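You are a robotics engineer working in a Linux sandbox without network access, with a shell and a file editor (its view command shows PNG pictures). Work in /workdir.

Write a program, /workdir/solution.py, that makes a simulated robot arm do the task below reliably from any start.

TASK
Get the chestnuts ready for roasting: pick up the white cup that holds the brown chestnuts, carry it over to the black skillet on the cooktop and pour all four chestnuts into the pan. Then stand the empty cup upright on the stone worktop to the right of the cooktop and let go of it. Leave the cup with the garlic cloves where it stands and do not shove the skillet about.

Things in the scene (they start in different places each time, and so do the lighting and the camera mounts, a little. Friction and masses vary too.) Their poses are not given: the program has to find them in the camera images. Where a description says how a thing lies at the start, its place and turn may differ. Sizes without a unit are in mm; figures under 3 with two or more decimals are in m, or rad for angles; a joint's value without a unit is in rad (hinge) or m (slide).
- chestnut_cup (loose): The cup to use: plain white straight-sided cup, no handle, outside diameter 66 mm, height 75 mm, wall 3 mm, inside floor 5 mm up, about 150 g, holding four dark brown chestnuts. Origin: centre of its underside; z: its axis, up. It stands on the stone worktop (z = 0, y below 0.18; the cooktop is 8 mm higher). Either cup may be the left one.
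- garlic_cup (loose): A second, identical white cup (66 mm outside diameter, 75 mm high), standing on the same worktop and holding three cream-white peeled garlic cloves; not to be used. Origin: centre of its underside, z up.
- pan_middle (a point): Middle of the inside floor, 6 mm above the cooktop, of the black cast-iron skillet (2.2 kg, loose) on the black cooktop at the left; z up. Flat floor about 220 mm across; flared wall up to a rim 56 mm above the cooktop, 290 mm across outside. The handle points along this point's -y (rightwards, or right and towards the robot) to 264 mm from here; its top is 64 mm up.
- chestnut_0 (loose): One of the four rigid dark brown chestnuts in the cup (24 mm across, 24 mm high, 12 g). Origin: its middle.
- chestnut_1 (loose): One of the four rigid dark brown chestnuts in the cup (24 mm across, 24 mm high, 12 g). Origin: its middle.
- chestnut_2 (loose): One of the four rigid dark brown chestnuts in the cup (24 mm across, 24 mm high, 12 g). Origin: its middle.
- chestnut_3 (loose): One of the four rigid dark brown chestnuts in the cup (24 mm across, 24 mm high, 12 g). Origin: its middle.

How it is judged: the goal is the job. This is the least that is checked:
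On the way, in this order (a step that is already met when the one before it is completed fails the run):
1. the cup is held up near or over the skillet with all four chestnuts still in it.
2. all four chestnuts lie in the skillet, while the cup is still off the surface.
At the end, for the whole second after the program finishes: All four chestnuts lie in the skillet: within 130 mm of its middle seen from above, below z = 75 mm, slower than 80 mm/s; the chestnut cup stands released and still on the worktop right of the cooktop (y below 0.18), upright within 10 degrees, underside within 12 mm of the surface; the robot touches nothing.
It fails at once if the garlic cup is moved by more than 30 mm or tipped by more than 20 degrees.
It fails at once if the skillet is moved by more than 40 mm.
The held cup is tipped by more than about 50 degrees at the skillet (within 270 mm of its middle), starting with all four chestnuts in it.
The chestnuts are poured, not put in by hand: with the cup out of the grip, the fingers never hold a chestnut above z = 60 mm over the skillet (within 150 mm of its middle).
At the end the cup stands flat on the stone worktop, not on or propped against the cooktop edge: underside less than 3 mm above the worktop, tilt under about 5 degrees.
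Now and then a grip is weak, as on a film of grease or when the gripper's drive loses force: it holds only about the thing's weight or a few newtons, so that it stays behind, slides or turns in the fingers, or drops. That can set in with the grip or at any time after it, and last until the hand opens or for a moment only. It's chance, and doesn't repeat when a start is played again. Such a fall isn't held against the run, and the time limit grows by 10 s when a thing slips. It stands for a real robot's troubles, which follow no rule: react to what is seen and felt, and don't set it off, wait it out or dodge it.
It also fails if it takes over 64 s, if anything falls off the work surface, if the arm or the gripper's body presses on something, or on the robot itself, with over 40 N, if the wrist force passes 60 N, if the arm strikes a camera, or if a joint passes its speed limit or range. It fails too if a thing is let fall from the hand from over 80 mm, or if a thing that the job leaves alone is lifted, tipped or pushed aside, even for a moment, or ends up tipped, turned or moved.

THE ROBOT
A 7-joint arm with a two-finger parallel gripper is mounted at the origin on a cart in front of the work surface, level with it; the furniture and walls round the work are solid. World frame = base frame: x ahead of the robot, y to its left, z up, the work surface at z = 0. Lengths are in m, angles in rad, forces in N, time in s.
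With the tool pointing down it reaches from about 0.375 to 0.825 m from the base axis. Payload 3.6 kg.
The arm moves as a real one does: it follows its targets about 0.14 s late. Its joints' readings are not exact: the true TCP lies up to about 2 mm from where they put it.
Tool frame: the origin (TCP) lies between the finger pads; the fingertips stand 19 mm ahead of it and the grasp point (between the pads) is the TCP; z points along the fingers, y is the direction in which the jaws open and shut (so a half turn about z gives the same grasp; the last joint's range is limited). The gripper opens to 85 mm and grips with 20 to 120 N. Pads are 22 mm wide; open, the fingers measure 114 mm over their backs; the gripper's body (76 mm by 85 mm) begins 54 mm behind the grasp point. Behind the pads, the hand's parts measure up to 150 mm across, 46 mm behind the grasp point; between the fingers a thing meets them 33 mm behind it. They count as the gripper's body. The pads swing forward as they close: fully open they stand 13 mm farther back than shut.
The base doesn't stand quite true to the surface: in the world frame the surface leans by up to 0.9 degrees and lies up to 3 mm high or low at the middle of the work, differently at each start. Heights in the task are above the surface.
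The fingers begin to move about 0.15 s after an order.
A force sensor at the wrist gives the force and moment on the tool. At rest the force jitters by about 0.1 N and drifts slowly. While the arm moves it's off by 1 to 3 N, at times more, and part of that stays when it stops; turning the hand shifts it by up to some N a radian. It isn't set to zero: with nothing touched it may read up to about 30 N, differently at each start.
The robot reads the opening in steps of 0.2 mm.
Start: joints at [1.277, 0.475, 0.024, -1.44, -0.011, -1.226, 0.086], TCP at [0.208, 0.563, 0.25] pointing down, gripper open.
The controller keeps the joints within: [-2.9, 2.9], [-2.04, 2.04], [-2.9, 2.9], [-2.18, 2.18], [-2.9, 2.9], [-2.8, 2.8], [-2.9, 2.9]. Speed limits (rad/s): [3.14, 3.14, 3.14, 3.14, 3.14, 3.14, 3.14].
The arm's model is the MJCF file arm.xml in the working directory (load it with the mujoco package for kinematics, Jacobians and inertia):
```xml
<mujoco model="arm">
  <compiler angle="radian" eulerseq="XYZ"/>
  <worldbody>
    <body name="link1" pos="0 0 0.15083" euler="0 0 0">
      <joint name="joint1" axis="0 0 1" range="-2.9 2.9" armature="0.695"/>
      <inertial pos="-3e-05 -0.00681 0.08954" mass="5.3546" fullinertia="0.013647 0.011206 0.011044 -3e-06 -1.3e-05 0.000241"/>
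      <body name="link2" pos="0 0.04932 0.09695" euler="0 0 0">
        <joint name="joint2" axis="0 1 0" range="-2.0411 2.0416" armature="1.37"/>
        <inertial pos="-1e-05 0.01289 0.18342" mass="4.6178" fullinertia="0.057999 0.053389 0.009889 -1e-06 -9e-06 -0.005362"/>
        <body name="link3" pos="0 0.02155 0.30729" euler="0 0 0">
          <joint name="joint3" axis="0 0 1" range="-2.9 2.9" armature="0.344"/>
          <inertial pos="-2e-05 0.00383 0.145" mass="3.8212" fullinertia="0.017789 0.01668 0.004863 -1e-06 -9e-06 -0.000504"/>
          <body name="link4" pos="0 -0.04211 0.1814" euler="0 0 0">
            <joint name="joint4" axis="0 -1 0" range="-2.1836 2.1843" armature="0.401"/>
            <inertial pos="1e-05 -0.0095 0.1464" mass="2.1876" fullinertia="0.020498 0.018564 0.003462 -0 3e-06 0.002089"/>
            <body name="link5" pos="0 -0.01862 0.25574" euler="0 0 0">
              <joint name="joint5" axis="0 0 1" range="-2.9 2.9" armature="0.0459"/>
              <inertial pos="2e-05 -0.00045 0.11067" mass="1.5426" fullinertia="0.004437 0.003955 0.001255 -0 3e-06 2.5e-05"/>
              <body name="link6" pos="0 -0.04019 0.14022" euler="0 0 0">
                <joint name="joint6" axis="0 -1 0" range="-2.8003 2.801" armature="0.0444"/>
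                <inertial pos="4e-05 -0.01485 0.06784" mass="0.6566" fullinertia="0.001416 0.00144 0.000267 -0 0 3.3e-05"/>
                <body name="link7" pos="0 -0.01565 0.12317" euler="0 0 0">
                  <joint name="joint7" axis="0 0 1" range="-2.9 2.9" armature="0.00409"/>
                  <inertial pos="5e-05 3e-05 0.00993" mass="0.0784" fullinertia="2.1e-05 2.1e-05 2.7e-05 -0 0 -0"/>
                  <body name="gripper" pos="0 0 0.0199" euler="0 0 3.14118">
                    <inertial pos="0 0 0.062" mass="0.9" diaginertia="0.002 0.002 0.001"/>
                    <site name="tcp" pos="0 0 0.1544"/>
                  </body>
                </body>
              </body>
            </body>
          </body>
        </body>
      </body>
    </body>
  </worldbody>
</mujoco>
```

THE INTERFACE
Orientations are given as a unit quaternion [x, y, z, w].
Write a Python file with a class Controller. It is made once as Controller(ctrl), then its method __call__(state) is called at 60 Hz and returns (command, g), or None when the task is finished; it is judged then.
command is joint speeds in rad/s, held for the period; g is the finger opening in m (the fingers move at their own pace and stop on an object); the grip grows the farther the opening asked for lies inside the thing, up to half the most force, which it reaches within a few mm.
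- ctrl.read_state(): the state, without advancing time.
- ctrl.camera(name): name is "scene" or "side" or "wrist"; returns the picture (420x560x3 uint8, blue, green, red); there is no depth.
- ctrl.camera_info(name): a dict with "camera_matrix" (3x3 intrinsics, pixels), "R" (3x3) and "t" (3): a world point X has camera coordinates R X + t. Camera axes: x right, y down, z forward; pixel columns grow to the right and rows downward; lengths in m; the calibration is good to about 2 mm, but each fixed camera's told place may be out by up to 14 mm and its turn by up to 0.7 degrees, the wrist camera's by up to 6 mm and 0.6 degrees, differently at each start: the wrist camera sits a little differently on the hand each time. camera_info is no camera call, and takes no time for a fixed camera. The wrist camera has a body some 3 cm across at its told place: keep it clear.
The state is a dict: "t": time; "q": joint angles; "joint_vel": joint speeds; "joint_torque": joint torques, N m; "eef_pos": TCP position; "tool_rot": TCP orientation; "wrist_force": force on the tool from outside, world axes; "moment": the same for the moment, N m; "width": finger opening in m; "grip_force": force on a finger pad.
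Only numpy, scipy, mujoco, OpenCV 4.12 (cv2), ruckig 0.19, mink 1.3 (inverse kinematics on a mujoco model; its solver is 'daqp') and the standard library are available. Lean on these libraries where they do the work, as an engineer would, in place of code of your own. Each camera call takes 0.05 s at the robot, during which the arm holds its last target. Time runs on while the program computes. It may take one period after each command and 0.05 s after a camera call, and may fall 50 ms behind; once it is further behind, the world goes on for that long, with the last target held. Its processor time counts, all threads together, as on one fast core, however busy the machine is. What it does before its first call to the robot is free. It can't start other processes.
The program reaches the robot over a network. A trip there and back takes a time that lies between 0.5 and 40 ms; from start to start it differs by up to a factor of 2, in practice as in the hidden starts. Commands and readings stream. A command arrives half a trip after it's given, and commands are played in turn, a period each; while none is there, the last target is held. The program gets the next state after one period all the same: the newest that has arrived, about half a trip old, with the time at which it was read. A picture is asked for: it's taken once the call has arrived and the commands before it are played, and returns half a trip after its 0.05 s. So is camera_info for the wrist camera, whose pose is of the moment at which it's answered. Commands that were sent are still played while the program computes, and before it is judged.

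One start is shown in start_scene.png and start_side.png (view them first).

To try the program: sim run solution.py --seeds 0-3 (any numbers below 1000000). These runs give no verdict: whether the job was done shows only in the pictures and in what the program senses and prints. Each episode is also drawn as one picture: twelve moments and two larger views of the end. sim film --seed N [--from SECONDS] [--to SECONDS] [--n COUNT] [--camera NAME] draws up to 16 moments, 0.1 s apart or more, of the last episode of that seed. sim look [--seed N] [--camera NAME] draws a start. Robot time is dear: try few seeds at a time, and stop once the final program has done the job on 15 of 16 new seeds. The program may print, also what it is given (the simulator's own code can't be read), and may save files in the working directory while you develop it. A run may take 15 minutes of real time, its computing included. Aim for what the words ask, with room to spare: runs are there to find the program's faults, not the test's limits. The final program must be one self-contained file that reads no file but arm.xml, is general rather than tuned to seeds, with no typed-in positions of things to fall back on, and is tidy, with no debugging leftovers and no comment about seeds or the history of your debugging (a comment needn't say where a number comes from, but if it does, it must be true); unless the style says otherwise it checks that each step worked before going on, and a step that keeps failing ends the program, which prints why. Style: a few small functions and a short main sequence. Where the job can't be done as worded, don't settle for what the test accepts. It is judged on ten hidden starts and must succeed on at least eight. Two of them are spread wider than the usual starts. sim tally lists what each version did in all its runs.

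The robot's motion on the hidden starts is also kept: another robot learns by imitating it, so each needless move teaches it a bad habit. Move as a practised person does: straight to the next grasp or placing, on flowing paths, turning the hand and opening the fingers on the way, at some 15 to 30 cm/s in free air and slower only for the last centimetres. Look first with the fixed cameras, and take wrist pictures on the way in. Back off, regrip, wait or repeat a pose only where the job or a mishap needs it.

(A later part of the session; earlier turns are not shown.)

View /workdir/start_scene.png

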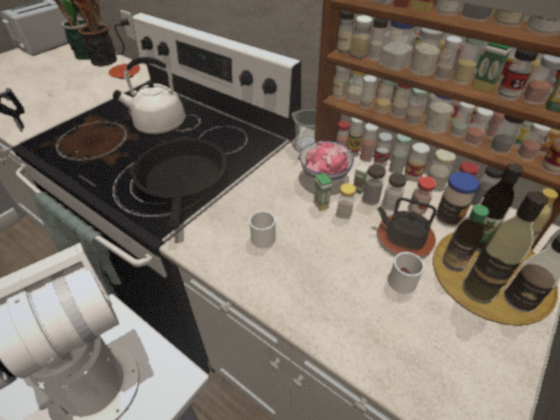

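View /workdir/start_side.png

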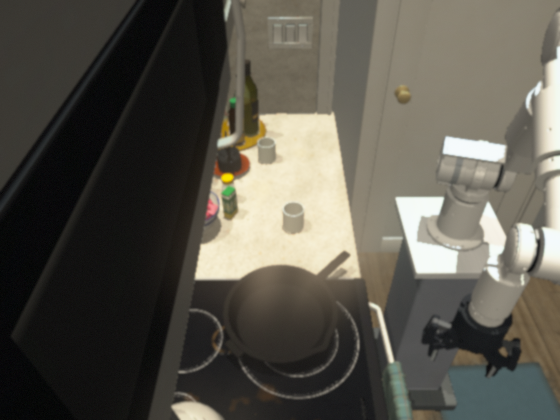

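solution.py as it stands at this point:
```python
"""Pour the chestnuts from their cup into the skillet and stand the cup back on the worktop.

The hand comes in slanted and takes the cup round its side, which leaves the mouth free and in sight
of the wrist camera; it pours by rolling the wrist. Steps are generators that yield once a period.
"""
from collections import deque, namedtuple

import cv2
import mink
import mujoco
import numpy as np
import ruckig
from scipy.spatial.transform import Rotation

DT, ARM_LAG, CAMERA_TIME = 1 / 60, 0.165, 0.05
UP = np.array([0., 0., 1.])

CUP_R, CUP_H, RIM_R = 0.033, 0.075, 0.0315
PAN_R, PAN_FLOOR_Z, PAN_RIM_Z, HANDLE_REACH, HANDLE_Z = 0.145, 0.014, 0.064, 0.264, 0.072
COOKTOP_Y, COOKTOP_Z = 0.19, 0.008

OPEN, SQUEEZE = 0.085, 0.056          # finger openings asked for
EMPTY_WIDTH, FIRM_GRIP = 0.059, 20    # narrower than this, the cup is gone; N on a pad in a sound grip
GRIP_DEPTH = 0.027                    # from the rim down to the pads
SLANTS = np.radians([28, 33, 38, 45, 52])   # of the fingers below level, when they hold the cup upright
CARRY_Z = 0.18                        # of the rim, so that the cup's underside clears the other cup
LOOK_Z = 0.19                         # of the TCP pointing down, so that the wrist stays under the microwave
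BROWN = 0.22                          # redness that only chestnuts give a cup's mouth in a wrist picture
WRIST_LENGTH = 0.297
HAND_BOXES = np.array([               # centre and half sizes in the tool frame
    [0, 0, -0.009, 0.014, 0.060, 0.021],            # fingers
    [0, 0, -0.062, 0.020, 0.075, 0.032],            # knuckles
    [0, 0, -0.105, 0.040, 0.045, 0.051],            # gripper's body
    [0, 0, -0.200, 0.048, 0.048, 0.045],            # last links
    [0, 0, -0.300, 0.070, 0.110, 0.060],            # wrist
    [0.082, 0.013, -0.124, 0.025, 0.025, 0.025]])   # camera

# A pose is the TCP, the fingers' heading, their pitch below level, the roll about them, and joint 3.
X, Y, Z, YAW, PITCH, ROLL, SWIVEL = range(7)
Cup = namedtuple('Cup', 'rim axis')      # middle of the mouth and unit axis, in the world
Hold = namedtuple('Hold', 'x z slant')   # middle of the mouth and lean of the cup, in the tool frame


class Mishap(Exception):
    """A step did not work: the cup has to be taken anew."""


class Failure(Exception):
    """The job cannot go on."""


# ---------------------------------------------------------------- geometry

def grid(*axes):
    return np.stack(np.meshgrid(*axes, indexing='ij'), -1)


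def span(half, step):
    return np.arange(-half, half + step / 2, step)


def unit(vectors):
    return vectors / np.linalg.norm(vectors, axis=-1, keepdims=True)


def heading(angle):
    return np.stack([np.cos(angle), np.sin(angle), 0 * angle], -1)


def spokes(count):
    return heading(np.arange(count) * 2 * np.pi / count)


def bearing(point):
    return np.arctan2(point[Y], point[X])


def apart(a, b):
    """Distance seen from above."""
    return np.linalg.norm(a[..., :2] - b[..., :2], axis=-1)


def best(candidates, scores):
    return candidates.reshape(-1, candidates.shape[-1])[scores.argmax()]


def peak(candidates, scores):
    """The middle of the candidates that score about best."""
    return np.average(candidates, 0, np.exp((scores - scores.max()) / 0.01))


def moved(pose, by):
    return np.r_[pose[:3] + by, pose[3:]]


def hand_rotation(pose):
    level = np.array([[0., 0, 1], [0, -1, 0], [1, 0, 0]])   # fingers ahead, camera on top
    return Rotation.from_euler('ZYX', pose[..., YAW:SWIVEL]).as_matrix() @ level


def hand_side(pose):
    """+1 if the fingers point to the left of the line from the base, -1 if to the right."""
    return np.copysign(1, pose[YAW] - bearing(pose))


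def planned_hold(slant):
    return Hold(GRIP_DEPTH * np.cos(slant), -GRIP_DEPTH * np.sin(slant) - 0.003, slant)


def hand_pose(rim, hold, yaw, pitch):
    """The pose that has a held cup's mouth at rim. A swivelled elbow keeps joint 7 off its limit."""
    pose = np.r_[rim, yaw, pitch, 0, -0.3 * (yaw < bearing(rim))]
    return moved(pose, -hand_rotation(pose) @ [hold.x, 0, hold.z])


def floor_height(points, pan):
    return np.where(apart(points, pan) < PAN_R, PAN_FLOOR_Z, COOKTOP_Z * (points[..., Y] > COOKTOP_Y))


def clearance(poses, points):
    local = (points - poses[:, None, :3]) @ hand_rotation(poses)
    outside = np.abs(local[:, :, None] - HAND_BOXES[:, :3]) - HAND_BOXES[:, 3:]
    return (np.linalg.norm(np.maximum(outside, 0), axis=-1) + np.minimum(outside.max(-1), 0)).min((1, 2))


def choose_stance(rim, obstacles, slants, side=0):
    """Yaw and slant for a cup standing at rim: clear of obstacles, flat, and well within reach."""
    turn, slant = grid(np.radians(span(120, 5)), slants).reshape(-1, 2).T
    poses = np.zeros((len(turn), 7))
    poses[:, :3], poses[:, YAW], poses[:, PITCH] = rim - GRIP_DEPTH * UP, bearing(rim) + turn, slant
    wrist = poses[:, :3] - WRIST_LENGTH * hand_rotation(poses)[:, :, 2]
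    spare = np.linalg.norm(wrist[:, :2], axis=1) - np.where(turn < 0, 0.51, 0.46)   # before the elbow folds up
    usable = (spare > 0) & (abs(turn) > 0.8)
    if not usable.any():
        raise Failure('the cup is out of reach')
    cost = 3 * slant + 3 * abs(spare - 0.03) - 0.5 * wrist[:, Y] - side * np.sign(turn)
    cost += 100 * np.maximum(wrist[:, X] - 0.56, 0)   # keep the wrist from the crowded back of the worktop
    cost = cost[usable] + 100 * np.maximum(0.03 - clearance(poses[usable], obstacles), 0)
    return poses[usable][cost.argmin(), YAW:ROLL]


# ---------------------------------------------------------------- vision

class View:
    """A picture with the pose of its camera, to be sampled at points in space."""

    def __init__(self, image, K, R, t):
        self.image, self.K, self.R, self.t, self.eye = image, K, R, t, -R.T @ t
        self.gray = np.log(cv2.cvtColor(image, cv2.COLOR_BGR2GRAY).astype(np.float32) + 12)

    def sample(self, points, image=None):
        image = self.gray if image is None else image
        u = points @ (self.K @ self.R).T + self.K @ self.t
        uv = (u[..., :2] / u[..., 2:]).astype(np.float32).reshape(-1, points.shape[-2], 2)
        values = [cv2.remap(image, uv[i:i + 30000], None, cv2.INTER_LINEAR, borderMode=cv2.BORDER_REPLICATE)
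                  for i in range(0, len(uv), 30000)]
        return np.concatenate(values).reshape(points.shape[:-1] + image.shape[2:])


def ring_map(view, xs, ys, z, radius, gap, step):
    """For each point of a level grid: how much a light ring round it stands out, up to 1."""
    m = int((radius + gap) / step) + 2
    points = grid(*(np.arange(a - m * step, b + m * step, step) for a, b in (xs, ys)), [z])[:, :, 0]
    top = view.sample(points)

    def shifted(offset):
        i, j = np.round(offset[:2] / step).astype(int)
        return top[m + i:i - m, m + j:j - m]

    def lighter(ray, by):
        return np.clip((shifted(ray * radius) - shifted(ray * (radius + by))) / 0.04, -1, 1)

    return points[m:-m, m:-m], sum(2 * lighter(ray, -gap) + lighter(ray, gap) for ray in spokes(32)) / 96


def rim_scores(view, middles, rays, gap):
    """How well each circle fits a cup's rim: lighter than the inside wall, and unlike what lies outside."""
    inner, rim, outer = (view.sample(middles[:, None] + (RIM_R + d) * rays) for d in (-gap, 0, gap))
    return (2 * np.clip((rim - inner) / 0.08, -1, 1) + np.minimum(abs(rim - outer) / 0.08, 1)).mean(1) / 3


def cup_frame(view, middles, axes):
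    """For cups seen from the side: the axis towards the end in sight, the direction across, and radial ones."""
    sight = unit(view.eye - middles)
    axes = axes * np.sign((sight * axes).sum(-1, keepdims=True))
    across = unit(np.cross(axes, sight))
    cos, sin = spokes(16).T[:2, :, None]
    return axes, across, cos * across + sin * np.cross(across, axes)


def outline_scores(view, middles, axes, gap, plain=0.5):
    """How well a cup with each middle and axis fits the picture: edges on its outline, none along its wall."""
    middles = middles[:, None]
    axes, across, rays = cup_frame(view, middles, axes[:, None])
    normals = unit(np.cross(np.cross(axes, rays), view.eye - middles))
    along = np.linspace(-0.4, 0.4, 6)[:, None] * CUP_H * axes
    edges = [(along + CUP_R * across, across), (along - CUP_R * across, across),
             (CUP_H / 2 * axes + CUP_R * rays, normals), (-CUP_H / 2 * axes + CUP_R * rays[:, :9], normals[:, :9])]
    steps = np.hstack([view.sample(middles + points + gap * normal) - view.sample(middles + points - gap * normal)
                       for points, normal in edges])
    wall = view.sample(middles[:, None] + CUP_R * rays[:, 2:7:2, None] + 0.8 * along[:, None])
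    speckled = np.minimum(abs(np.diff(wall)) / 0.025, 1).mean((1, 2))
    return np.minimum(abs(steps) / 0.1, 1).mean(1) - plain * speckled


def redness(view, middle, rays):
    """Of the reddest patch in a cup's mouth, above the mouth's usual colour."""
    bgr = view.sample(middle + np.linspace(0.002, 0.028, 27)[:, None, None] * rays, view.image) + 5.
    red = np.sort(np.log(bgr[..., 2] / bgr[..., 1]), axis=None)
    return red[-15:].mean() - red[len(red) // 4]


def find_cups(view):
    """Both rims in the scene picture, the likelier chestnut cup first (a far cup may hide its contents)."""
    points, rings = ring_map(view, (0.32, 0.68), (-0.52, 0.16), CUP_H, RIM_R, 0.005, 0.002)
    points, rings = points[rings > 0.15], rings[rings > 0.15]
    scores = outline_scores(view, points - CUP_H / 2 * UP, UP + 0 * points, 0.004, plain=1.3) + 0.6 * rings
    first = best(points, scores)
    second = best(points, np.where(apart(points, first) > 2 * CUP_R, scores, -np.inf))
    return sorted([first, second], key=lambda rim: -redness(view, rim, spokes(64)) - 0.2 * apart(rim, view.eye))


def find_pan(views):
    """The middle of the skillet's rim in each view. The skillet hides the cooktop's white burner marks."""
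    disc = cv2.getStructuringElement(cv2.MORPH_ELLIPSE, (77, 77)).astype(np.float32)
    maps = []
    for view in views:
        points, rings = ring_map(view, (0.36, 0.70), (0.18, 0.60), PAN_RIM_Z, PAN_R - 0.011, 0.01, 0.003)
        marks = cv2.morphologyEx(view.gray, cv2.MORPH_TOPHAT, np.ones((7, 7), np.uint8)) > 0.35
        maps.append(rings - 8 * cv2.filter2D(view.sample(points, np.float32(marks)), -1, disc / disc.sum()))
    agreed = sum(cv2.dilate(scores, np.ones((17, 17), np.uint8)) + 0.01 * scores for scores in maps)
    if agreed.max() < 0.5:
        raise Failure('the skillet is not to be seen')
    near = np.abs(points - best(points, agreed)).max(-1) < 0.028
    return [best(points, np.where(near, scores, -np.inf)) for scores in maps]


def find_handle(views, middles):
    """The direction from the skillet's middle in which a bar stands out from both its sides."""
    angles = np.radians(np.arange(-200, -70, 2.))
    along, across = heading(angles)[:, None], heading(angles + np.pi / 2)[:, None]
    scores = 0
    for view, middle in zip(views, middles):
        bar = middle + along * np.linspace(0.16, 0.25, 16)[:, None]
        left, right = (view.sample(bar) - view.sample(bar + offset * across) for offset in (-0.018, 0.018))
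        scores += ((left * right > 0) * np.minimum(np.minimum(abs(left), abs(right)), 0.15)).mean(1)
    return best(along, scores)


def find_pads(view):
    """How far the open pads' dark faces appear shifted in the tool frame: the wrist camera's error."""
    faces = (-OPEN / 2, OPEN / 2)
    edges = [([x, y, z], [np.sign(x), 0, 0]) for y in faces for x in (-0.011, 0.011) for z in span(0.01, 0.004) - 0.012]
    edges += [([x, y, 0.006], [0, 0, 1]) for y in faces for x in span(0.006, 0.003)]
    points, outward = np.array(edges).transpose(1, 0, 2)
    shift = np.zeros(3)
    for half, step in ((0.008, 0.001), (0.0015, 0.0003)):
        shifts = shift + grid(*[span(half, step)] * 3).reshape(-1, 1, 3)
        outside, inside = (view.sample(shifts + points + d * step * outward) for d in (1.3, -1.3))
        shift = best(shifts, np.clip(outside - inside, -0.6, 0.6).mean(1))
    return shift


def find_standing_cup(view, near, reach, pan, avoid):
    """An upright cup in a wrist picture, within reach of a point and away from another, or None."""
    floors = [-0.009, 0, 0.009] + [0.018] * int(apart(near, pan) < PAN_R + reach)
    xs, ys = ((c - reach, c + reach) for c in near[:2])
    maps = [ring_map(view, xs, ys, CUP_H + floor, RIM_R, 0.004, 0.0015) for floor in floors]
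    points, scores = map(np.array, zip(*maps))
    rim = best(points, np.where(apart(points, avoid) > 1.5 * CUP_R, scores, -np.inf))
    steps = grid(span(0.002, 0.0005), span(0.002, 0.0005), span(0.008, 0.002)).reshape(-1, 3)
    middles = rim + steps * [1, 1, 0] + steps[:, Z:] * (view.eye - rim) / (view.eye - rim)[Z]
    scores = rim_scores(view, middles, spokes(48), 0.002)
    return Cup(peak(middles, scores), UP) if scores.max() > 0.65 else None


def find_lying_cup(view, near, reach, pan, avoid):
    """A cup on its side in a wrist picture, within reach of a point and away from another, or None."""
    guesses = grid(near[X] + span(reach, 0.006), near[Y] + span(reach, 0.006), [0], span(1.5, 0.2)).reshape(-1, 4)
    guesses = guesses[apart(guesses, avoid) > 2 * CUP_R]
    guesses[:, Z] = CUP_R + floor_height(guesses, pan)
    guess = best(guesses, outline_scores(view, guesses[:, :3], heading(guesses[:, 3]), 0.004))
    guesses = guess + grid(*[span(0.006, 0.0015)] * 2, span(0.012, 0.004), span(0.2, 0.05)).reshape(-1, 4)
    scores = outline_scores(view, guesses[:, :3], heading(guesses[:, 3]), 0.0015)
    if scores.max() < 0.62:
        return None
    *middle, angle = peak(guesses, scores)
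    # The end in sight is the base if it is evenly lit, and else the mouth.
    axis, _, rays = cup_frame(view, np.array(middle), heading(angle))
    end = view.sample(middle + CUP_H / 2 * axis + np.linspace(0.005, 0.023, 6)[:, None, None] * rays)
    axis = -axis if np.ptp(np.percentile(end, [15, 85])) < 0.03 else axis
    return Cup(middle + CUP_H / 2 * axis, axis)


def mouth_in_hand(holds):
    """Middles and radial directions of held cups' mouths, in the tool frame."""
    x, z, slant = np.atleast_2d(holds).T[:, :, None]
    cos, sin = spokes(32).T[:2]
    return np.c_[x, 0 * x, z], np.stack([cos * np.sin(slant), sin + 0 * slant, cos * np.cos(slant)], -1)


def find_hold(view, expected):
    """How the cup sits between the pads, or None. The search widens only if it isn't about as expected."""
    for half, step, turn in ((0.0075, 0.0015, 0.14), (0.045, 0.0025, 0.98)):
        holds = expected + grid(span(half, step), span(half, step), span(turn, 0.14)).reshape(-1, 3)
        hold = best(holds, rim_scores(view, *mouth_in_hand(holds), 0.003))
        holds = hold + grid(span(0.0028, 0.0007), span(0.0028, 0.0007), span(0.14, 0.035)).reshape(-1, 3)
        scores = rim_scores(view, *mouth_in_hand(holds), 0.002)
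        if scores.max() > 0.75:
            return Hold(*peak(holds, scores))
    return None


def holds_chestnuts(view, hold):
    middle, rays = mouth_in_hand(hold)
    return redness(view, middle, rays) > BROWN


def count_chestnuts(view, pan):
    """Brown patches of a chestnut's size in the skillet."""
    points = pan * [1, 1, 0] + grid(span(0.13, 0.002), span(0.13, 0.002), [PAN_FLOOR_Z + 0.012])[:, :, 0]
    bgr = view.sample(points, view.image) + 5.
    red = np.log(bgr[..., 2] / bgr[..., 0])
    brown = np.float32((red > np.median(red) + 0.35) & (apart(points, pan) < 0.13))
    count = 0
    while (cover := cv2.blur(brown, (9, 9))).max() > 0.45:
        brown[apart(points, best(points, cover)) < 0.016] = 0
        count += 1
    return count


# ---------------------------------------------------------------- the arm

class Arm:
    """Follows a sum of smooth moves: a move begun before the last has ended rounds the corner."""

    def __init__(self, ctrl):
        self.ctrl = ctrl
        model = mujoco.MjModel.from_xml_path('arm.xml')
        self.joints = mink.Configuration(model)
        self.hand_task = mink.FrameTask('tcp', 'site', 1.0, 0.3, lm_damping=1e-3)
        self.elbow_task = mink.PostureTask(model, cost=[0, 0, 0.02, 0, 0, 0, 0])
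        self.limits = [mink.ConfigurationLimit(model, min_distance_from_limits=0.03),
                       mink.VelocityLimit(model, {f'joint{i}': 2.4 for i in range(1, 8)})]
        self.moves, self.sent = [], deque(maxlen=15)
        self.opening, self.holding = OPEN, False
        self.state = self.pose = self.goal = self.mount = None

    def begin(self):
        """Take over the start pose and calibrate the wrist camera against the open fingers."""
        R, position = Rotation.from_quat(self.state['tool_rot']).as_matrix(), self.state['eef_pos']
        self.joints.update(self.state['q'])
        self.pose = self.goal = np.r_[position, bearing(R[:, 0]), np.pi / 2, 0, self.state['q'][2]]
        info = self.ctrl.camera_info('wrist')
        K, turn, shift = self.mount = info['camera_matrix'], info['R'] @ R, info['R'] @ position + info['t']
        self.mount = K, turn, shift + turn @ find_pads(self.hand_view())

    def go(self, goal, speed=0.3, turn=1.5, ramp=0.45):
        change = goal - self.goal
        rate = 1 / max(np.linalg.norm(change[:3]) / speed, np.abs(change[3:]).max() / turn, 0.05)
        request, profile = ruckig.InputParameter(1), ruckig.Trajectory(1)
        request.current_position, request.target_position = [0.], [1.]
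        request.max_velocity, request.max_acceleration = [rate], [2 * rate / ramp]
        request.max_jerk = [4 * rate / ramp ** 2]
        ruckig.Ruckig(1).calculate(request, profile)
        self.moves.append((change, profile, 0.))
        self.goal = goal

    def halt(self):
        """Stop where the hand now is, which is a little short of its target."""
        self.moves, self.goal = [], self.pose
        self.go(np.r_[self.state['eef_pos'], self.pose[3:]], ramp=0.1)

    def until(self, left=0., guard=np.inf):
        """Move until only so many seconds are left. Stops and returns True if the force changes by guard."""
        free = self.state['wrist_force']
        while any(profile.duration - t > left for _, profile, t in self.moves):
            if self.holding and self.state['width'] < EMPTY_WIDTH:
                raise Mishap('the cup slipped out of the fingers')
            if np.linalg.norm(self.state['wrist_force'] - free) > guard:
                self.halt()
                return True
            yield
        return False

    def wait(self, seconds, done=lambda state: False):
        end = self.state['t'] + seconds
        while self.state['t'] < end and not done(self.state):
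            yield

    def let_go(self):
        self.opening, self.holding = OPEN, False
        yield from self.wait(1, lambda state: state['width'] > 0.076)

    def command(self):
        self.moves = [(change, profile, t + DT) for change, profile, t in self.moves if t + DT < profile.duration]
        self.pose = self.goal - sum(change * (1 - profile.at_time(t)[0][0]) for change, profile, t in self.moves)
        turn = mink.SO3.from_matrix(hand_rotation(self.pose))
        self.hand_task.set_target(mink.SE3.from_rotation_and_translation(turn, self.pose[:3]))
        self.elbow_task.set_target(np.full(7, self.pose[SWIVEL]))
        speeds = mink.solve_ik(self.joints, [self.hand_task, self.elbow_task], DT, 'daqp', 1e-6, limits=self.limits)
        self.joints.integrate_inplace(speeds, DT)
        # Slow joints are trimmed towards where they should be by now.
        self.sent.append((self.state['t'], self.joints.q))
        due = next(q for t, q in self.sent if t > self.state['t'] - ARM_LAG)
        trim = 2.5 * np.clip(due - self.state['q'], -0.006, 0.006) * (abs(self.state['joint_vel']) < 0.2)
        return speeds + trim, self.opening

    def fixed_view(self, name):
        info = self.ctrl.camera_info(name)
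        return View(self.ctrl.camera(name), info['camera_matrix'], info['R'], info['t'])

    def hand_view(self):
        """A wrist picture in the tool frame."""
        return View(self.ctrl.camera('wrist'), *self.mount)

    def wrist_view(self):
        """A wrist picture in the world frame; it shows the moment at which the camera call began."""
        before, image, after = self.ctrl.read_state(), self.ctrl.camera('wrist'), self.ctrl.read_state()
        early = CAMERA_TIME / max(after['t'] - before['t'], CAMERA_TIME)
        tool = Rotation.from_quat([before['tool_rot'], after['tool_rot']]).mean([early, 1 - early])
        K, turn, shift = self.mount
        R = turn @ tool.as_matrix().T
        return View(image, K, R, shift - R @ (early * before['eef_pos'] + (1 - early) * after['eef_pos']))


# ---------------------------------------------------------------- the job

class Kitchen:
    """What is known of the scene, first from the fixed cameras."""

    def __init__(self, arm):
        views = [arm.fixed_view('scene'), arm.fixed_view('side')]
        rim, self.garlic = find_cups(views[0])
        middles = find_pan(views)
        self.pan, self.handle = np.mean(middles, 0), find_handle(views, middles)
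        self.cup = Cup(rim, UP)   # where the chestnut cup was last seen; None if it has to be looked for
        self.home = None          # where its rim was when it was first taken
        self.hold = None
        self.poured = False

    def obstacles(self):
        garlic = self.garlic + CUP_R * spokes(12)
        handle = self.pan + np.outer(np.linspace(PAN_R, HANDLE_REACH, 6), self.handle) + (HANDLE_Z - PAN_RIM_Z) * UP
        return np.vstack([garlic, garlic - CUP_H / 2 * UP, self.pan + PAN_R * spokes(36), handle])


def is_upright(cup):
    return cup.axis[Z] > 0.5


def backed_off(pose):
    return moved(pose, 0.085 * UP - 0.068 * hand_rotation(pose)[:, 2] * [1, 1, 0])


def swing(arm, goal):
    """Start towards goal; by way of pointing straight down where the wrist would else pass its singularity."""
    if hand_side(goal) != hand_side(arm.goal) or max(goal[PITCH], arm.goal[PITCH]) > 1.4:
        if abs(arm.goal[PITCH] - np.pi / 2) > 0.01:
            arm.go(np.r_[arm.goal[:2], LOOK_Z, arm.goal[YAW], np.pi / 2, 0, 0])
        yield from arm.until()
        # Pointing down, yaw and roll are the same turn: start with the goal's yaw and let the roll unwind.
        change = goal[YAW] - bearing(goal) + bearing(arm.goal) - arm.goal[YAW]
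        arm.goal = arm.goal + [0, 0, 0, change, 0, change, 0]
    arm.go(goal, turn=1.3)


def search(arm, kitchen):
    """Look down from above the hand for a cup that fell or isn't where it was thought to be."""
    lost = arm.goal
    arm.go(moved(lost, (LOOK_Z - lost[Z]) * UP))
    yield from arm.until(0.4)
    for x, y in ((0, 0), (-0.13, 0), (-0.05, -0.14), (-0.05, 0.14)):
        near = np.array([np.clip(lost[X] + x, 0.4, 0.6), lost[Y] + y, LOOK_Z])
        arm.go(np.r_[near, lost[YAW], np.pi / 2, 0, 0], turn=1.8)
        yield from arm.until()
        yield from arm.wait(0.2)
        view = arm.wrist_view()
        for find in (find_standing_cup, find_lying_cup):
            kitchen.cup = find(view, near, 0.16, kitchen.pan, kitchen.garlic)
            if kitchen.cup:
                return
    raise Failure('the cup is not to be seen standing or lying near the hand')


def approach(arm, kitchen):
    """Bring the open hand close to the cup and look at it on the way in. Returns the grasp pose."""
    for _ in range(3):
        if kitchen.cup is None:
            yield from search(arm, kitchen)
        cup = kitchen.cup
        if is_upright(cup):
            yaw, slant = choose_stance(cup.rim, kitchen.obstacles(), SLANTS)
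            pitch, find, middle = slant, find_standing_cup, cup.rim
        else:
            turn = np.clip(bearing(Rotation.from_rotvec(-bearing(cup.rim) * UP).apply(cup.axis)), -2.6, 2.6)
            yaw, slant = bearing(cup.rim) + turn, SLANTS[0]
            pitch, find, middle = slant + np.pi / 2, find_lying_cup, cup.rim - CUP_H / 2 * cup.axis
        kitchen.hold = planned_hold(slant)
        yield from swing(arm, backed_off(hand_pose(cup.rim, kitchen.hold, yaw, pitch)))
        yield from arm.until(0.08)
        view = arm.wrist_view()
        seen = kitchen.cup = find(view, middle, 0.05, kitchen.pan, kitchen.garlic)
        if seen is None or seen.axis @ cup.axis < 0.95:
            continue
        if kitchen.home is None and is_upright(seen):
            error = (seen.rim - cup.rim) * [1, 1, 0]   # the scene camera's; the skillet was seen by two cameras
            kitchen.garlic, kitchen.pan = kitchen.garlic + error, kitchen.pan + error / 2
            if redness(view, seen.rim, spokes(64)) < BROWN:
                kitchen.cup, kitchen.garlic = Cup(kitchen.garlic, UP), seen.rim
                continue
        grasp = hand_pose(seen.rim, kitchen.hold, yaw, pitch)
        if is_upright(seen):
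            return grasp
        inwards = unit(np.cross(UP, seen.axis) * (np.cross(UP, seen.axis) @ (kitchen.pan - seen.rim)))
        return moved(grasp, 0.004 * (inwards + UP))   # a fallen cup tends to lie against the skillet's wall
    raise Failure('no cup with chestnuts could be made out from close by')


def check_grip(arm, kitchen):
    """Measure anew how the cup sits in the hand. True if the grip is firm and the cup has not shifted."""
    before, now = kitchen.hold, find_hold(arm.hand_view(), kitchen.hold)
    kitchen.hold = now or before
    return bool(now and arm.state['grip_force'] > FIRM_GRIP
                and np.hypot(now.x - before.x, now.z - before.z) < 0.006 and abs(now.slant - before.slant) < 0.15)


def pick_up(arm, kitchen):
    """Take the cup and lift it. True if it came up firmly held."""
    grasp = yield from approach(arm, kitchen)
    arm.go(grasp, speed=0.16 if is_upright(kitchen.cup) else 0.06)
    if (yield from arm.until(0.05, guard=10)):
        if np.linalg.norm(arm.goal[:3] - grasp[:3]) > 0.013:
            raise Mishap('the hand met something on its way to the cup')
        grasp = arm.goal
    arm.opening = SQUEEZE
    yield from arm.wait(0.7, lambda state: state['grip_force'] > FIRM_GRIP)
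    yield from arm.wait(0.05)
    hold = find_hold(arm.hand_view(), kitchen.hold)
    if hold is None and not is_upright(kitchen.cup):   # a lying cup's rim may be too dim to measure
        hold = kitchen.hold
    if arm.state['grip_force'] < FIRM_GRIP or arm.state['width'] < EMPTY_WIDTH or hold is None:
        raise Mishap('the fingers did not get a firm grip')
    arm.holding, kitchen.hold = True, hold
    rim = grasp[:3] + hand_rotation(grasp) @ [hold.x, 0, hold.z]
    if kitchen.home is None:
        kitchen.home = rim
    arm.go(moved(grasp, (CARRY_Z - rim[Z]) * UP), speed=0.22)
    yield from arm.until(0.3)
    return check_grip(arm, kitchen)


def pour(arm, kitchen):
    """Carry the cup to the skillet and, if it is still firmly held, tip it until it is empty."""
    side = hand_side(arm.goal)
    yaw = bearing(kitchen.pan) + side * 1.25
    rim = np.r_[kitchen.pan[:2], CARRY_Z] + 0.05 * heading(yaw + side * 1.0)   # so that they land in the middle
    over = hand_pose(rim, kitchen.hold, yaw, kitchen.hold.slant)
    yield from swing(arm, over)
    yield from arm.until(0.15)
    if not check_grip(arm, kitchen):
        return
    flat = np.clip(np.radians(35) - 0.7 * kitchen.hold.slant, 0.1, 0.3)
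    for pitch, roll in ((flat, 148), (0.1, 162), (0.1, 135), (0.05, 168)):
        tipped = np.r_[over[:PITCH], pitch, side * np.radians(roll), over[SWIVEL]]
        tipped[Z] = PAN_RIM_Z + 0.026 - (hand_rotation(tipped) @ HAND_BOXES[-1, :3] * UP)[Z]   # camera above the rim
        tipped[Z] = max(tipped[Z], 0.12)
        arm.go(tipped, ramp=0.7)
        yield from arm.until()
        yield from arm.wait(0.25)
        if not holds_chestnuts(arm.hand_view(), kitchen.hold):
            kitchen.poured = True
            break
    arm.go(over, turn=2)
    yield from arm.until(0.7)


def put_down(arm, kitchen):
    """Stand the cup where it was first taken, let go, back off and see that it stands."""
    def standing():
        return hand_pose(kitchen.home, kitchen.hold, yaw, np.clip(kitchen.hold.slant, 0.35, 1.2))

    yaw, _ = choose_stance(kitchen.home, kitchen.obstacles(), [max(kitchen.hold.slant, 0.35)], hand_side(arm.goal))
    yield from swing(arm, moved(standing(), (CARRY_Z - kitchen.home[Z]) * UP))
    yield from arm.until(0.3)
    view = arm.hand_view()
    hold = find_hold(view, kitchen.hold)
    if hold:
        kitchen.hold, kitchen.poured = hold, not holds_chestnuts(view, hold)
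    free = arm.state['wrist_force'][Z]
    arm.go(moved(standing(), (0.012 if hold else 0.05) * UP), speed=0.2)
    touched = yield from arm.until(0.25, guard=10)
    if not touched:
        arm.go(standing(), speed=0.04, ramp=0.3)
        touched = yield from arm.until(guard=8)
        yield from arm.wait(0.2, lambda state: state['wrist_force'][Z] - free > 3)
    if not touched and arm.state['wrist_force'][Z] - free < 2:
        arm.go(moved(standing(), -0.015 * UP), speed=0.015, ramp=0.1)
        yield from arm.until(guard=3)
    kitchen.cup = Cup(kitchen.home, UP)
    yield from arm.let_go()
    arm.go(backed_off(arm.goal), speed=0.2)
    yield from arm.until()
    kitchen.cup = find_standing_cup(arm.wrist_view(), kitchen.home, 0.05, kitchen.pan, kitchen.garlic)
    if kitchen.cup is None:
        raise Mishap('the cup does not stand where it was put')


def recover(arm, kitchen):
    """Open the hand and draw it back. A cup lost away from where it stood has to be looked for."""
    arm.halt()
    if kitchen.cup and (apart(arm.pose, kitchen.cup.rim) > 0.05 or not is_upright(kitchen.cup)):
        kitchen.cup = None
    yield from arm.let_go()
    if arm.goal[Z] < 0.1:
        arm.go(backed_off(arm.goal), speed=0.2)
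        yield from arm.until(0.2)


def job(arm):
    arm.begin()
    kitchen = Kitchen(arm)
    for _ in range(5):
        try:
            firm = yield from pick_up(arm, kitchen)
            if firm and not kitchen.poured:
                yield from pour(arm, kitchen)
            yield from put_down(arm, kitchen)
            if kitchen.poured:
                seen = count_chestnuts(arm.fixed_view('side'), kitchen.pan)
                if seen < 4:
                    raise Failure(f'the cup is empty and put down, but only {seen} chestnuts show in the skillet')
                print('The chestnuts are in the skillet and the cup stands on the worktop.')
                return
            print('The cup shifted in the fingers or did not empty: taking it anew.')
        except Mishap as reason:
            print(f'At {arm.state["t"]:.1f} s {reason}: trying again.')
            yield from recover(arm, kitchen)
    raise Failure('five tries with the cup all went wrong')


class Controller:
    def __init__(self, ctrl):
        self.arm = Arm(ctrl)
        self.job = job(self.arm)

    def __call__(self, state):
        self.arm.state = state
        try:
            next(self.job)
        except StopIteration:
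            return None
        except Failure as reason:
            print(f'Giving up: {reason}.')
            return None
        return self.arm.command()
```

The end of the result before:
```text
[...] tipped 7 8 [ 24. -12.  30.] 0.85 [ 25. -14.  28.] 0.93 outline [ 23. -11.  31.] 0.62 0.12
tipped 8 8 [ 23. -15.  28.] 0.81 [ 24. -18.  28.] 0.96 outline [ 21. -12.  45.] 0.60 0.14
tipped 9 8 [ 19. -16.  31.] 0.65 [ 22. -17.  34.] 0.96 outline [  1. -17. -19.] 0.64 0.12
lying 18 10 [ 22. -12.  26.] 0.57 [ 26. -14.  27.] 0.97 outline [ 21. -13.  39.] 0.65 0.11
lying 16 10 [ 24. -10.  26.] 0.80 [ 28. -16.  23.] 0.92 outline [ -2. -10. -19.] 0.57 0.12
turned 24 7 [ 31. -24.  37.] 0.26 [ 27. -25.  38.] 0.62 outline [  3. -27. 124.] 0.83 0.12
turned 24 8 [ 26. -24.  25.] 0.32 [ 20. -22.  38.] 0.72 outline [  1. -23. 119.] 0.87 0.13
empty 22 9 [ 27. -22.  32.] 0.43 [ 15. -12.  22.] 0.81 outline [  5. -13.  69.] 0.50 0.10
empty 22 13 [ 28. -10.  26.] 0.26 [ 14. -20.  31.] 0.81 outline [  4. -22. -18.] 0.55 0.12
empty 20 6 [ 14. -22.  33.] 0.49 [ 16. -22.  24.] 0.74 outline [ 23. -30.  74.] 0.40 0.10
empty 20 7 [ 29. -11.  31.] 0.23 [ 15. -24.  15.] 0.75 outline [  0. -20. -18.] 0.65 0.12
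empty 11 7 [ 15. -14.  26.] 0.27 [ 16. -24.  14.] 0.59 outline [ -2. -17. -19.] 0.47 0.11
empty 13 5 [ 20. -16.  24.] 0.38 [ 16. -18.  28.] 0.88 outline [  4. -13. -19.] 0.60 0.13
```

```bash
cd /workdir; python - <<'E'
exec(open('dev/ed.py').read())
between("def find_hold","def holds_chestnuts",'''def fit_mouth(view, expected, half=0.0075, step=0.0015, turn=0.14):
    """The hold near the expected one whose rim fits best, and its score."""
    holds = expected + grid(span(half, step), span(half, step), span(turn, 0.14)).reshape(-1, 3)
    hold = best(holds, rim_scores(view, *mouth_in_hand(holds), 0.003))
    holds = hold + grid(span(0.0028, 0.0007), span(0.0028, 0.0007), span(0.14, 0.035)).reshape(-1, 3)
    scores = rim_scores(view, *mouth_in_hand(holds), 0.002)
    return Hold(*peak(holds, scores)), scores.max()


def fit_turned_cup(view):
    """The hold of a cup that has swung its mouth towards the palm, by its outline, and its score."""
    hold = np.array([0.005, -0.02, 1.7])
    for half, step, turn, turn_step, gap in ((0.027, 0.003, 0.7, 0.1, 0.003), (0.004, 0.001, 0.15, 0.03, 0.0012)):
        holds = hold + grid(span(half, step), span(half, step), span(turn, turn_step)).reshape(-1, 3)
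        axes = heading(-holds[:, 2])[:, [X, Z, Y]]
        scores = outline_scores(view, mouth_in_hand(holds)[0] - CUP_H / 2 * axes, axes, gap)
        hold = best(holds, scores)
    return Hold(*peak(holds, scores)), scores.max()


def find_hold(view, expected):
    """How the cup sits between the pads, or None. The search widens only if it isn't about as expected."""
    hold, score = fit_mouth(view, expected)
    if score < 0.75:
        wider = fit_mouth(view, expected, 0.04, 0.0025, 0.7), fit_turned_cup(view)
        hold, score = max((hold, score), *wider, key=lambda fit: fit[1])
    return hold if score > 0.7 else None


''')
between("    turn, slant = grid(np.radians(span(120","# ------------------------------",'''    turn, slant = grid(np.radians(np.r_[-120:-45:5, 50:125:5]), slants).reshape(-1, 2).T
    poses = np.zeros((len(turn), 7))
    poses[:, :3], poses[:, YAW], poses[:, PITCH] = rim - GRIP_DEPTH * UP, bearing(rim) + turn, slant
    wrist = poses[:, :3] - WRIST_LENGTH * hand_rotation(poses)[:, :, 2]
    spare = np.linalg.norm(wrist - SHOULDER, axis=1) - np.where(turn < 0, 0.515, 0.465)   # before a joint limit
    cost = 3 * slant + 3 * abs(spare - 0.03) - 0.5 * wrist[:, Y] - side * np.sign(turn)
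    cost += 300 * np.maximum(-spare, 0) + 100 * np.maximum(0.03 - clearance(poses, obstacles), 0)
    cost += 100 * np.maximum(wrist[:, X] - 0.56, 0)   # keep the wrist from the crowded back of the worktop
    return poses[cost.argmin(), YAW:ROLL]


''')
rep("WRIST_LENGTH = 0.297","SHOULDER, WRIST_LENGTH = np.array([0, 0, 0.248]), 0.297")
rep("': 2.4 for","': 2.1 for")
rep("turn=1.8)","turn=1.6)")
rep('''        if not holds_chestnuts(arm.hand_view(), kitchen.hold):
            kitchen.poured = True
            break
    arm.go(over, turn=2)
    yield from arm.until(0.7)
''','''        view = arm.hand_view()
        seated = fit_mouth(view, kitchen.hold)[1] > 0.45
        kitchen.poured = seated and not holds_chestnuts(view, kitchen.hold)
        if kitchen.poured or not seated:
            break
    arm.go(over, turn=1.9)
    yield from arm.until(0.7 if seated else 0)
    if not seated:
        check_grip(arm, kitchen)
''')
rep("np.clip(kitchen.hold.slant, 0.35, 1.2)","np.clip(kitchen.hold.slant, 0.35, 2.1)")
rep('''    view = arm.hand_view()
    hold = find_hold(view, kitchen.hold)
    if hold:
        kitchen.hold, kitchen.poured = hold, not holds_chestnuts(view, hold)
''','''    hold = find_hold(arm.hand_view(), kitchen.hold)
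    kitchen.hold = hold or kitchen.hold
''')
rep('''    kitchen.cup = find_standing_cup(arm.wrist_view(), kitchen.home, 0.05, kitchen.pan, kitchen.garlic)
    if kitchen.cup is None:
        raise Mishap('the cup does not stand where it was put')
''','''    view = arm.wrist_view()
    kitchen.cup = find_standing_cup(view, kitchen.home, 0.05, kitchen.pan, kitchen.garlic)
    if kitchen.cup is None:
        raise Mishap('the cup does not stand where it was put')
    return redness(view, kitchen.cup.rim, spokes(64)) < BROWN
''')
rep("back off and see that it stands.","back off and see that it stands. True if it looks empty.")
between("            yield from put_down(arm, kitchen)","        except Mishap",'''            empty = yield from put_down(arm, kitchen)
            count = count_chestnuts(arm.fixed_view('side'), kitchen.pan)
            if empty and count >= 4:
                print('The chestnuts are in the skillet and the cup stands on the worktop.')
                return
            if empty and kitchen.poured:
                raise Failure(f'the cup is empty and put down, but only {count} chestnuts show in the skillet')
            kitchen.poured = False
            print('The cup shifted in the fingers or did not empty: taking it anew.')
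''')
save()
E
cat > dev/kin.py <<'E'
import sys; sys.path.insert(0,'.')
import solution as S
from solution import *
from multiprocessing import Pool
np.set_printoptions(precision=2,suppress=True,linewidth=220)
def run(seed):
    r=np.random.default_rng(seed)
    while 1:
        a=np.array([r.uniform(.38,.63),r.uniform(-.2,.05),.075]);b=np.array([r.uniform(.37,.6),r.uniform(-.43,-.17),.075]);pan=np.array([r.uniform(.46,.6),r.uniform(.27,.45),.064]);h=heading(np.radians(r.uniform(-175,-110)))
        if apart(a,b)>.11 and apart(a,pan+.264*h)>.09:break
    cup,gar=(a,b) if r.random()<.5 else (b,a)
    S.find_cups=lambda v:(cup,gar);S.find_pan=lambda v:[pan,pan];S.find_handle=lambda *a:h;S.find_pads=lambda v:np.zeros(3)
    S.find_standing_cup=lambda *a:Cup(cup,UP);S.find_hold=lambda v,h:h;S.fit_mouth=lambda v,h:(h,1);S.holds_chestnuts=lambda *a:False;S.count_chestnuts=lambda *a:4
    n=[0]
    def red(*a): n[0]+=1; return 1 if n[0]==1 else 0
    S.redness=red;S.print=lambda *a:None
    class C:
        def camera(s,n): return np.zeros((4,4,3),np.uint8)
        def camera_info(s,n): return dict(camera_matrix=np.eye(3),R=np.eye(3),t=np.zeros(3))
        def read_state(s): return st
    c=Controller(C());cfg=mink.Configuration(c.arm.joints.model);q=np.array([1.277,.475,.024,-1.44,-.011,-1.226,.086]);Q=[];P=[];E=[];t=0;g=OPEN;hist=[q]*10;H=[]
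    while 1:
        cfg.update(hist[-10]);T=cfg.get_transform_frame_to_world('tcp','site')
        st=dict(t=t,q=hist[-10],joint_vel=np.ones(7),eef_pos=T.translation(),tool_rot=np.roll(T.rotation().wxyz,-1),width=max(g,.065),grip_force=60*(g<.06),wrist_force=np.array([0,0,4.*(t>9 and T.translation()[2]<.051)]))
        o=c(st)
        if o is None:break
        q=q+o[0]*DT;g=o[1];t+=DT;hist.append(q);Q.append(q);P.append(c.arm.pose);E.append(np.linalg.norm(c.arm.hand_task.compute_error(c.arm.joints)*[1,1,1,.1,.1,.1]));H.append(c.arm.holding)
    Q=np.array(Q);P=np.array(P)[::3];H=np.array(H)[::3]
    panp=np.vstack([pan+PAN_R*spokes(72),pan+.13*spokes(72),pan+.12*spokes(72)-.025*UP]+[pan+x*spokes(40)-.05*UP for x in(.11,.08,.05)]+[pan+np.outer(np.linspace(.15,.264,9),h)+.008*UP])
    k=np.argmax(H)
    cam=P[:,:3]+hand_rotation(P)@HAND_BOXES[-1,:3]
    early=P[:k][P[:k,Z]>.12]
    return [seed,t,np.degrees(P[k,YAW]-bearing(P[k])),np.degrees(P[k,PITCH]),max(E)*1e3,np.abs(np.diff(Q,axis=0)).max()/DT,abs(Q[:,3]).max(),abs(Q[:,6]).max(),abs(Q[:,5]).min(),1e3*clearance(P,panp).min(),1e3*np.linalg.norm(cam[:,None]-panp,axis=-1).min(),1e3*clearance(P,gar+CUP_R*spokes(16)).min(),1e3*clearance(early,cup+CUP_R*spokes(16)).min(),np.linalg.norm(np.diff(P[:,:3],axis=0),axis=1).max()*20,*cup[:2],*pan[:2]]
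R=np.array(Pool(4).map(run,range(200)))
N='seed t relyaw slant err vmax j4 j7 j6min pan camcentre garlic cup speed'.split()
for i,n in enumerate(N): print(n,np.percentile(R[:,i],[0,5,50,95,100]))
print(N)
for i,sg in((4,-1),(5,-1),(9,1),(11,1)): print(N[i]);print(R[np.argsort(sg*R[:,i])[:4]])
E
OMP_NUM_THREADS=1 python dev/kin.py
```

```text
seed [  0.     9.95  99.5  189.05 199.  ]
t [12.27 12.85 14.88 16.85 17.45]
relyaw [-114.66 -104.64  -64.77   74.71   99.61]
slant [28.   28.   28.   28.25 33.  ]
err [ 0.03  0.04  0.06  5.66 11.77]
vmax [1.7  1.76 1.87 2.1  2.1 ]
j4 [1.78 1.9  2.15 2.15 2.15]
j7 [2.5  2.62 2.73 2.83 2.87]
j6min [0.12 0.2  0.9  1.02 1.16]
pan [-3.16 -2.81  0.58  2.83  3.1 ]
camcentre [32.44 32.45 36.52 36.8  36.85]
garlic [ 15.25  27.31  62.21 291.06 377.11]
cup [30.03 30.04 32.04 34.02 34.66]
speed [0.3 0.3 0.3 0.3 0.3]
['seed', 't', 'relyaw', 'slant', 'err', 'vmax', 'j4', 'j7', 'j6min', 'pan', 'camcentre', 'garlic', 'cup', 'speed']
err
[[144.    16.73  54.79  28.    11.77   2.1    2.15   2.62   0.81  -1.91  32.52  79.45  30.25   0.3    0.44  -0.41   0.5    0.28]
 [ 16.    16.12  69.73  28.     8.56   2.1    2.15   2.67   0.89  -1.54  32.65  28.98  32.1    0.3    0.39  -0.34   0.55   0.27]
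 [146.    16.3   54.79  28.     7.91   2.1    2.15   2.66   0.81  -0.84  32.57  40.32  33.87   0.3    0.47  -0.34   0.59   0.3 ]
 [ 25.    16.22  64.74  28.     7.91   2.1    2.15   2.66   0.86  -1.09  32.44  39.96  32.04   0.3    0.42  -0.33   0.46   0.3 ]]
vmax
[[ 28.    16.7  -49.83  28.     6.85   2.1    2.15   2.83   0.12   1.27  36.71  59.23  32.02   0.3    0.55  -0.42   0.47   0.33]
 [ 10.    16.13 -49.84  33.     4.72   2.1    2.15   2.76   0.18  -2.77  35.78  43.48  34.52   0.3    0.56  -0.39   0.53   0.29]
 [ 94.    16.55 -49.83  28.     7.4    2.1    2.15   2.86   0.12   2.52  36.58  58.61  30.04   0.3    0.54  -0.42   0.51   0.32]
 [179.    16.25 -49.84  28.     4.58   2.1    2.15   2.78   0.14   1.31  36.51  58.6   30.11   0.3    0.59  -0.4    0.56   0.3 ]]
pan
[[139.    13.55  74.7   28.     0.05   1.96   2.05   2.7    0.99  -3.16  32.81  59.86  33.84   0.3    0.48  -0.06   0.59   0.29]
 [153.    15.9   84.66  28.     1.09   2.03   2.15   2.73   1.01  -3.14  32.79 124.13  32.23   0.3    0.4   -0.21   0.51   0.44]
 [ 61.    16.35  54.79  28.     2.46   2.     2.15   2.66   0.81  -3.02  32.83  58.6   32.12   0.3    0.52  -0.25   0.52   0.45]
 [ 22.    16.45  79.68  28.     3.44   2.1    2.15   2.71   0.96  -3.    32.74  58.6   32.01   0.3    0.39  -0.26   0.52   0.45]]
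garlic
[[169.    15.43  64.74  28.     2.36   1.94   2.15   2.66   0.88  -0.51  32.54  15.25  30.14   0.3    0.48  -0.25   0.49   0.31]
 [168.    15.05  69.71  28.     1.96   1.98   2.15   2.73   0.91  -1.85  32.7   20.38  32.01   0.3    0.45  -0.19   0.54   0.33]
 [ 49.    15.42  64.74  28.     3.58   2.05   2.15   2.67   0.87  -2.13  32.74  20.7   30.25   0.3    0.46  -0.27   0.55   0.27]
 [129.    14.47 -79.7   28.     0.06   1.86   2.09   2.77   0.99   2.18  36.8   20.87  33.93   0.3    0.48  -0.14   0.57   0.41]]
```

```bash
cd /workdir; python - <<'E'
exec(open('dev/ed.py').read())
rep("def go(self, goal, speed=0.3, turn=1.5, ramp=0.45):\n        change = goal - self.goal\n        rate = 1 / max(np.linalg.norm(change[:3]) / speed,",
    "def go(self, goal, speed=0.3, turn=1.5, ramp=0.45, bow=np.zeros(7)):\n        \"\"\"Add a move to goal; halfway it lies off the straight line by bow.\"\"\"\n        change = goal - self.goal\n        rate = 1 / max(np.linalg.norm(change[:3] + 3 * bow[:3]) / speed,")
rep("        self.moves.append((change, profile, 0.))","        self.moves.append(Move(change, bow, profile, 0.))")
rep("any(profile.duration - t > left for _, profile, t in self.moves)","any(move.profile.duration - move.t > left for move in self.moves)")
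between("        self.moves = [(change, profile, t + DT)","        turn = mink.SO3",'''        self.moves = [move._replace(t=move.t + DT) for move in self.moves if move.t + DT < move.profile.duration]
        self.pose = self.goal
        for move in self.moves:
            done = move.profile.at_time(move.t)[0][0]
            self.pose = self.pose + (1 - done) * (4 * done * move.bow - move.change)
''')
rep("Hold = namedtuple(","Move = namedtuple('Move', 'change bow profile t')\nHold = namedtuple(")
rep('''def planned_hold''','''def wrist_point(pose):
    return pose[..., :3] - WRIST_LENGTH * hand_rotation(pose)[..., 2]


def planned_hold''')
rep("wrist = poses[:, :3] - WRIST_LENGTH * hand_rotation(poses)[:, :, 2]","wrist = wrist_point(poses)")
rep("    arm.go(goal, turn=1.3)\n",'''    halfway = wrist_point((arm.goal + goal) / 2)
    cramped = max(0.51 - np.linalg.norm(halfway - SHOULDER), 0)   # curve outwards rather than fold the elbow
    arm.go(goal, turn=1.3, bow=np.r_[1.1 * cramped * heading(bearing(halfway)), np.zeros(4)])
''')
rep("0.05 * heading(yaw + side * 1.0)   # so that they land in the middle","0.072 * heading(yaw + side * 0.6)   # they fall back towards the hand")
rep('''        tipped[Z] = PAN_RIM_Z + 0.026 - (hand_rotation(tipped) @ HAND_BOXES[-1, :3] * UP)[Z]   # camera above the rim
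        tipped[Z] = max(tipped[Z], 0.12)
''','''        camera = hand_rotation(tipped) @ HAND_BOXES[-1, :3]
        tipped[Z] = max(PAN_RIM_Z + 0.02 - camera[Z], 0.118)
''')
save()
E
OMP_NUM_THREADS=1 python dev/kin.py
```

```text
seed [  0.     9.95  99.5  189.05 199.  ]
t [12.17 12.77 14.68 17.78 18.85]
relyaw [-114.66 -104.64  -64.77   74.71   99.61]
slant [28.   28.   28.   28.25 33.  ]
err [0.03 0.03 0.05 0.06 1.28]
vmax [1.69 1.75 1.81 1.9  2.01]
j4 [1.78 1.86 2.02 2.11 2.13]
j7 [2.5  2.62 2.73 2.83 2.87]
j6min [0.69 0.74 0.95 1.06 1.18]
pan [18.66 18.69 22.53 22.83 23.25]
camcentre [55.52 55.53 60.72 60.84 60.86]
garlic [ 19.03  27.99  60.3  291.06 377.11]
cup [30.03 30.04 32.12 34.05 34.66]
speed [0.3  0.3  0.35 0.44 0.56]
['seed', 't', 'relyaw', 'slant', 'err', 'vmax', 'j4', 'j7', 'j6min', 'pan', 'camcentre', 'garlic', 'cup', 'speed']
err
[[ 91.    16.47 -49.82  28.     1.28   1.91   2.13   2.87   0.74  22.66  60.71  74.26  33.96   0.39   0.56  -0.35   0.58   0.43]
 [102.    15.93 -49.82  28.     1.26   1.83   2.13   2.87   0.74  22.77  60.71  38.84  32.13   0.39   0.56  -0.35   0.56   0.35]
 [  7.    16.68 -49.82  28.     1.17   1.8    2.13   2.87   0.75  22.51  60.79  58.6   32.08   0.4    0.55  -0.37   0.5    0.43]
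 [174.    15.98 -49.83  28.     0.86   1.75   2.12   2.87   0.73  22.82  60.72  40.99  34.1    0.38   0.58  -0.32   0.48   0.37]]
vmax
[[150.    13.65  99.61  28.     0.06   2.01   1.9    2.8    1.18  18.86  55.58  81.72  30.15   0.3    0.38   0.03   0.56   0.4 ]
 [ 75.    16.78  79.74  28.     0.04   1.98   1.86   2.5    1.07  18.84  55.52  28.98  34.02   0.31   0.52  -0.25   0.59   0.41]
 [ 58.    13.18  79.67  28.     0.04   1.94   1.9    2.73   1.08  18.72  55.68  76.93  33.96   0.3    0.46   0.02   0.58   0.3 ]
 [142.    16.3   89.64  28.     0.04   1.93   1.9    2.76   1.13  18.69  55.64  37.58  30.04   0.31   0.39  -0.17   0.57   0.43]]
pan
[[ 9.   17.18 59.76 28.    0.03  1.9   1.89  2.66  0.96 18.66 55.59 56.17 32.18  0.35  0.51 -0.23  0.56  0.43]
 [50.   16.35 64.74 28.    0.04  1.81  1.9   2.68  0.99 18.66 55.57 46.89 32.    0.4   0.5  -0.18  0.49  0.39]
 [90.   17.53 54.79 28.    0.04  1.82  1.88  2.64  0.94 18.67 55.61 25.36 30.03  0.42  0.49 -0.32  0.56  0.29]
 [45.   16.95 54.79 28.    0.03  1.86  1.89  2.64  0.92 18.67 55.61 57.34 30.27  0.38  0.55 -0.22  0.53  0.41]]
garlic
[[169.    16.72  64.74  28.     0.04   1.77   1.88   2.66   1.    18.71  55.67  19.03  32.12   0.47   0.48  -0.25   0.49   0.31]
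 [168.    16.2   69.71  28.     0.04   1.82   1.92   2.73   1.03  18.8   55.64  20.38  32.01   0.37   0.45  -0.19   0.54   0.33]
 [129.    14.32 -79.7   28.     0.06   1.84   2.04   2.77   0.99  22.55  60.75  20.86  30.12   0.33   0.48  -0.14   0.57   0.41]
 [189.    15.88  84.65  28.     0.04   1.89   1.9    2.75   1.11  18.69  55.55  23.29  33.97   0.32   0.39  -0.19   0.59   0.32]]
```

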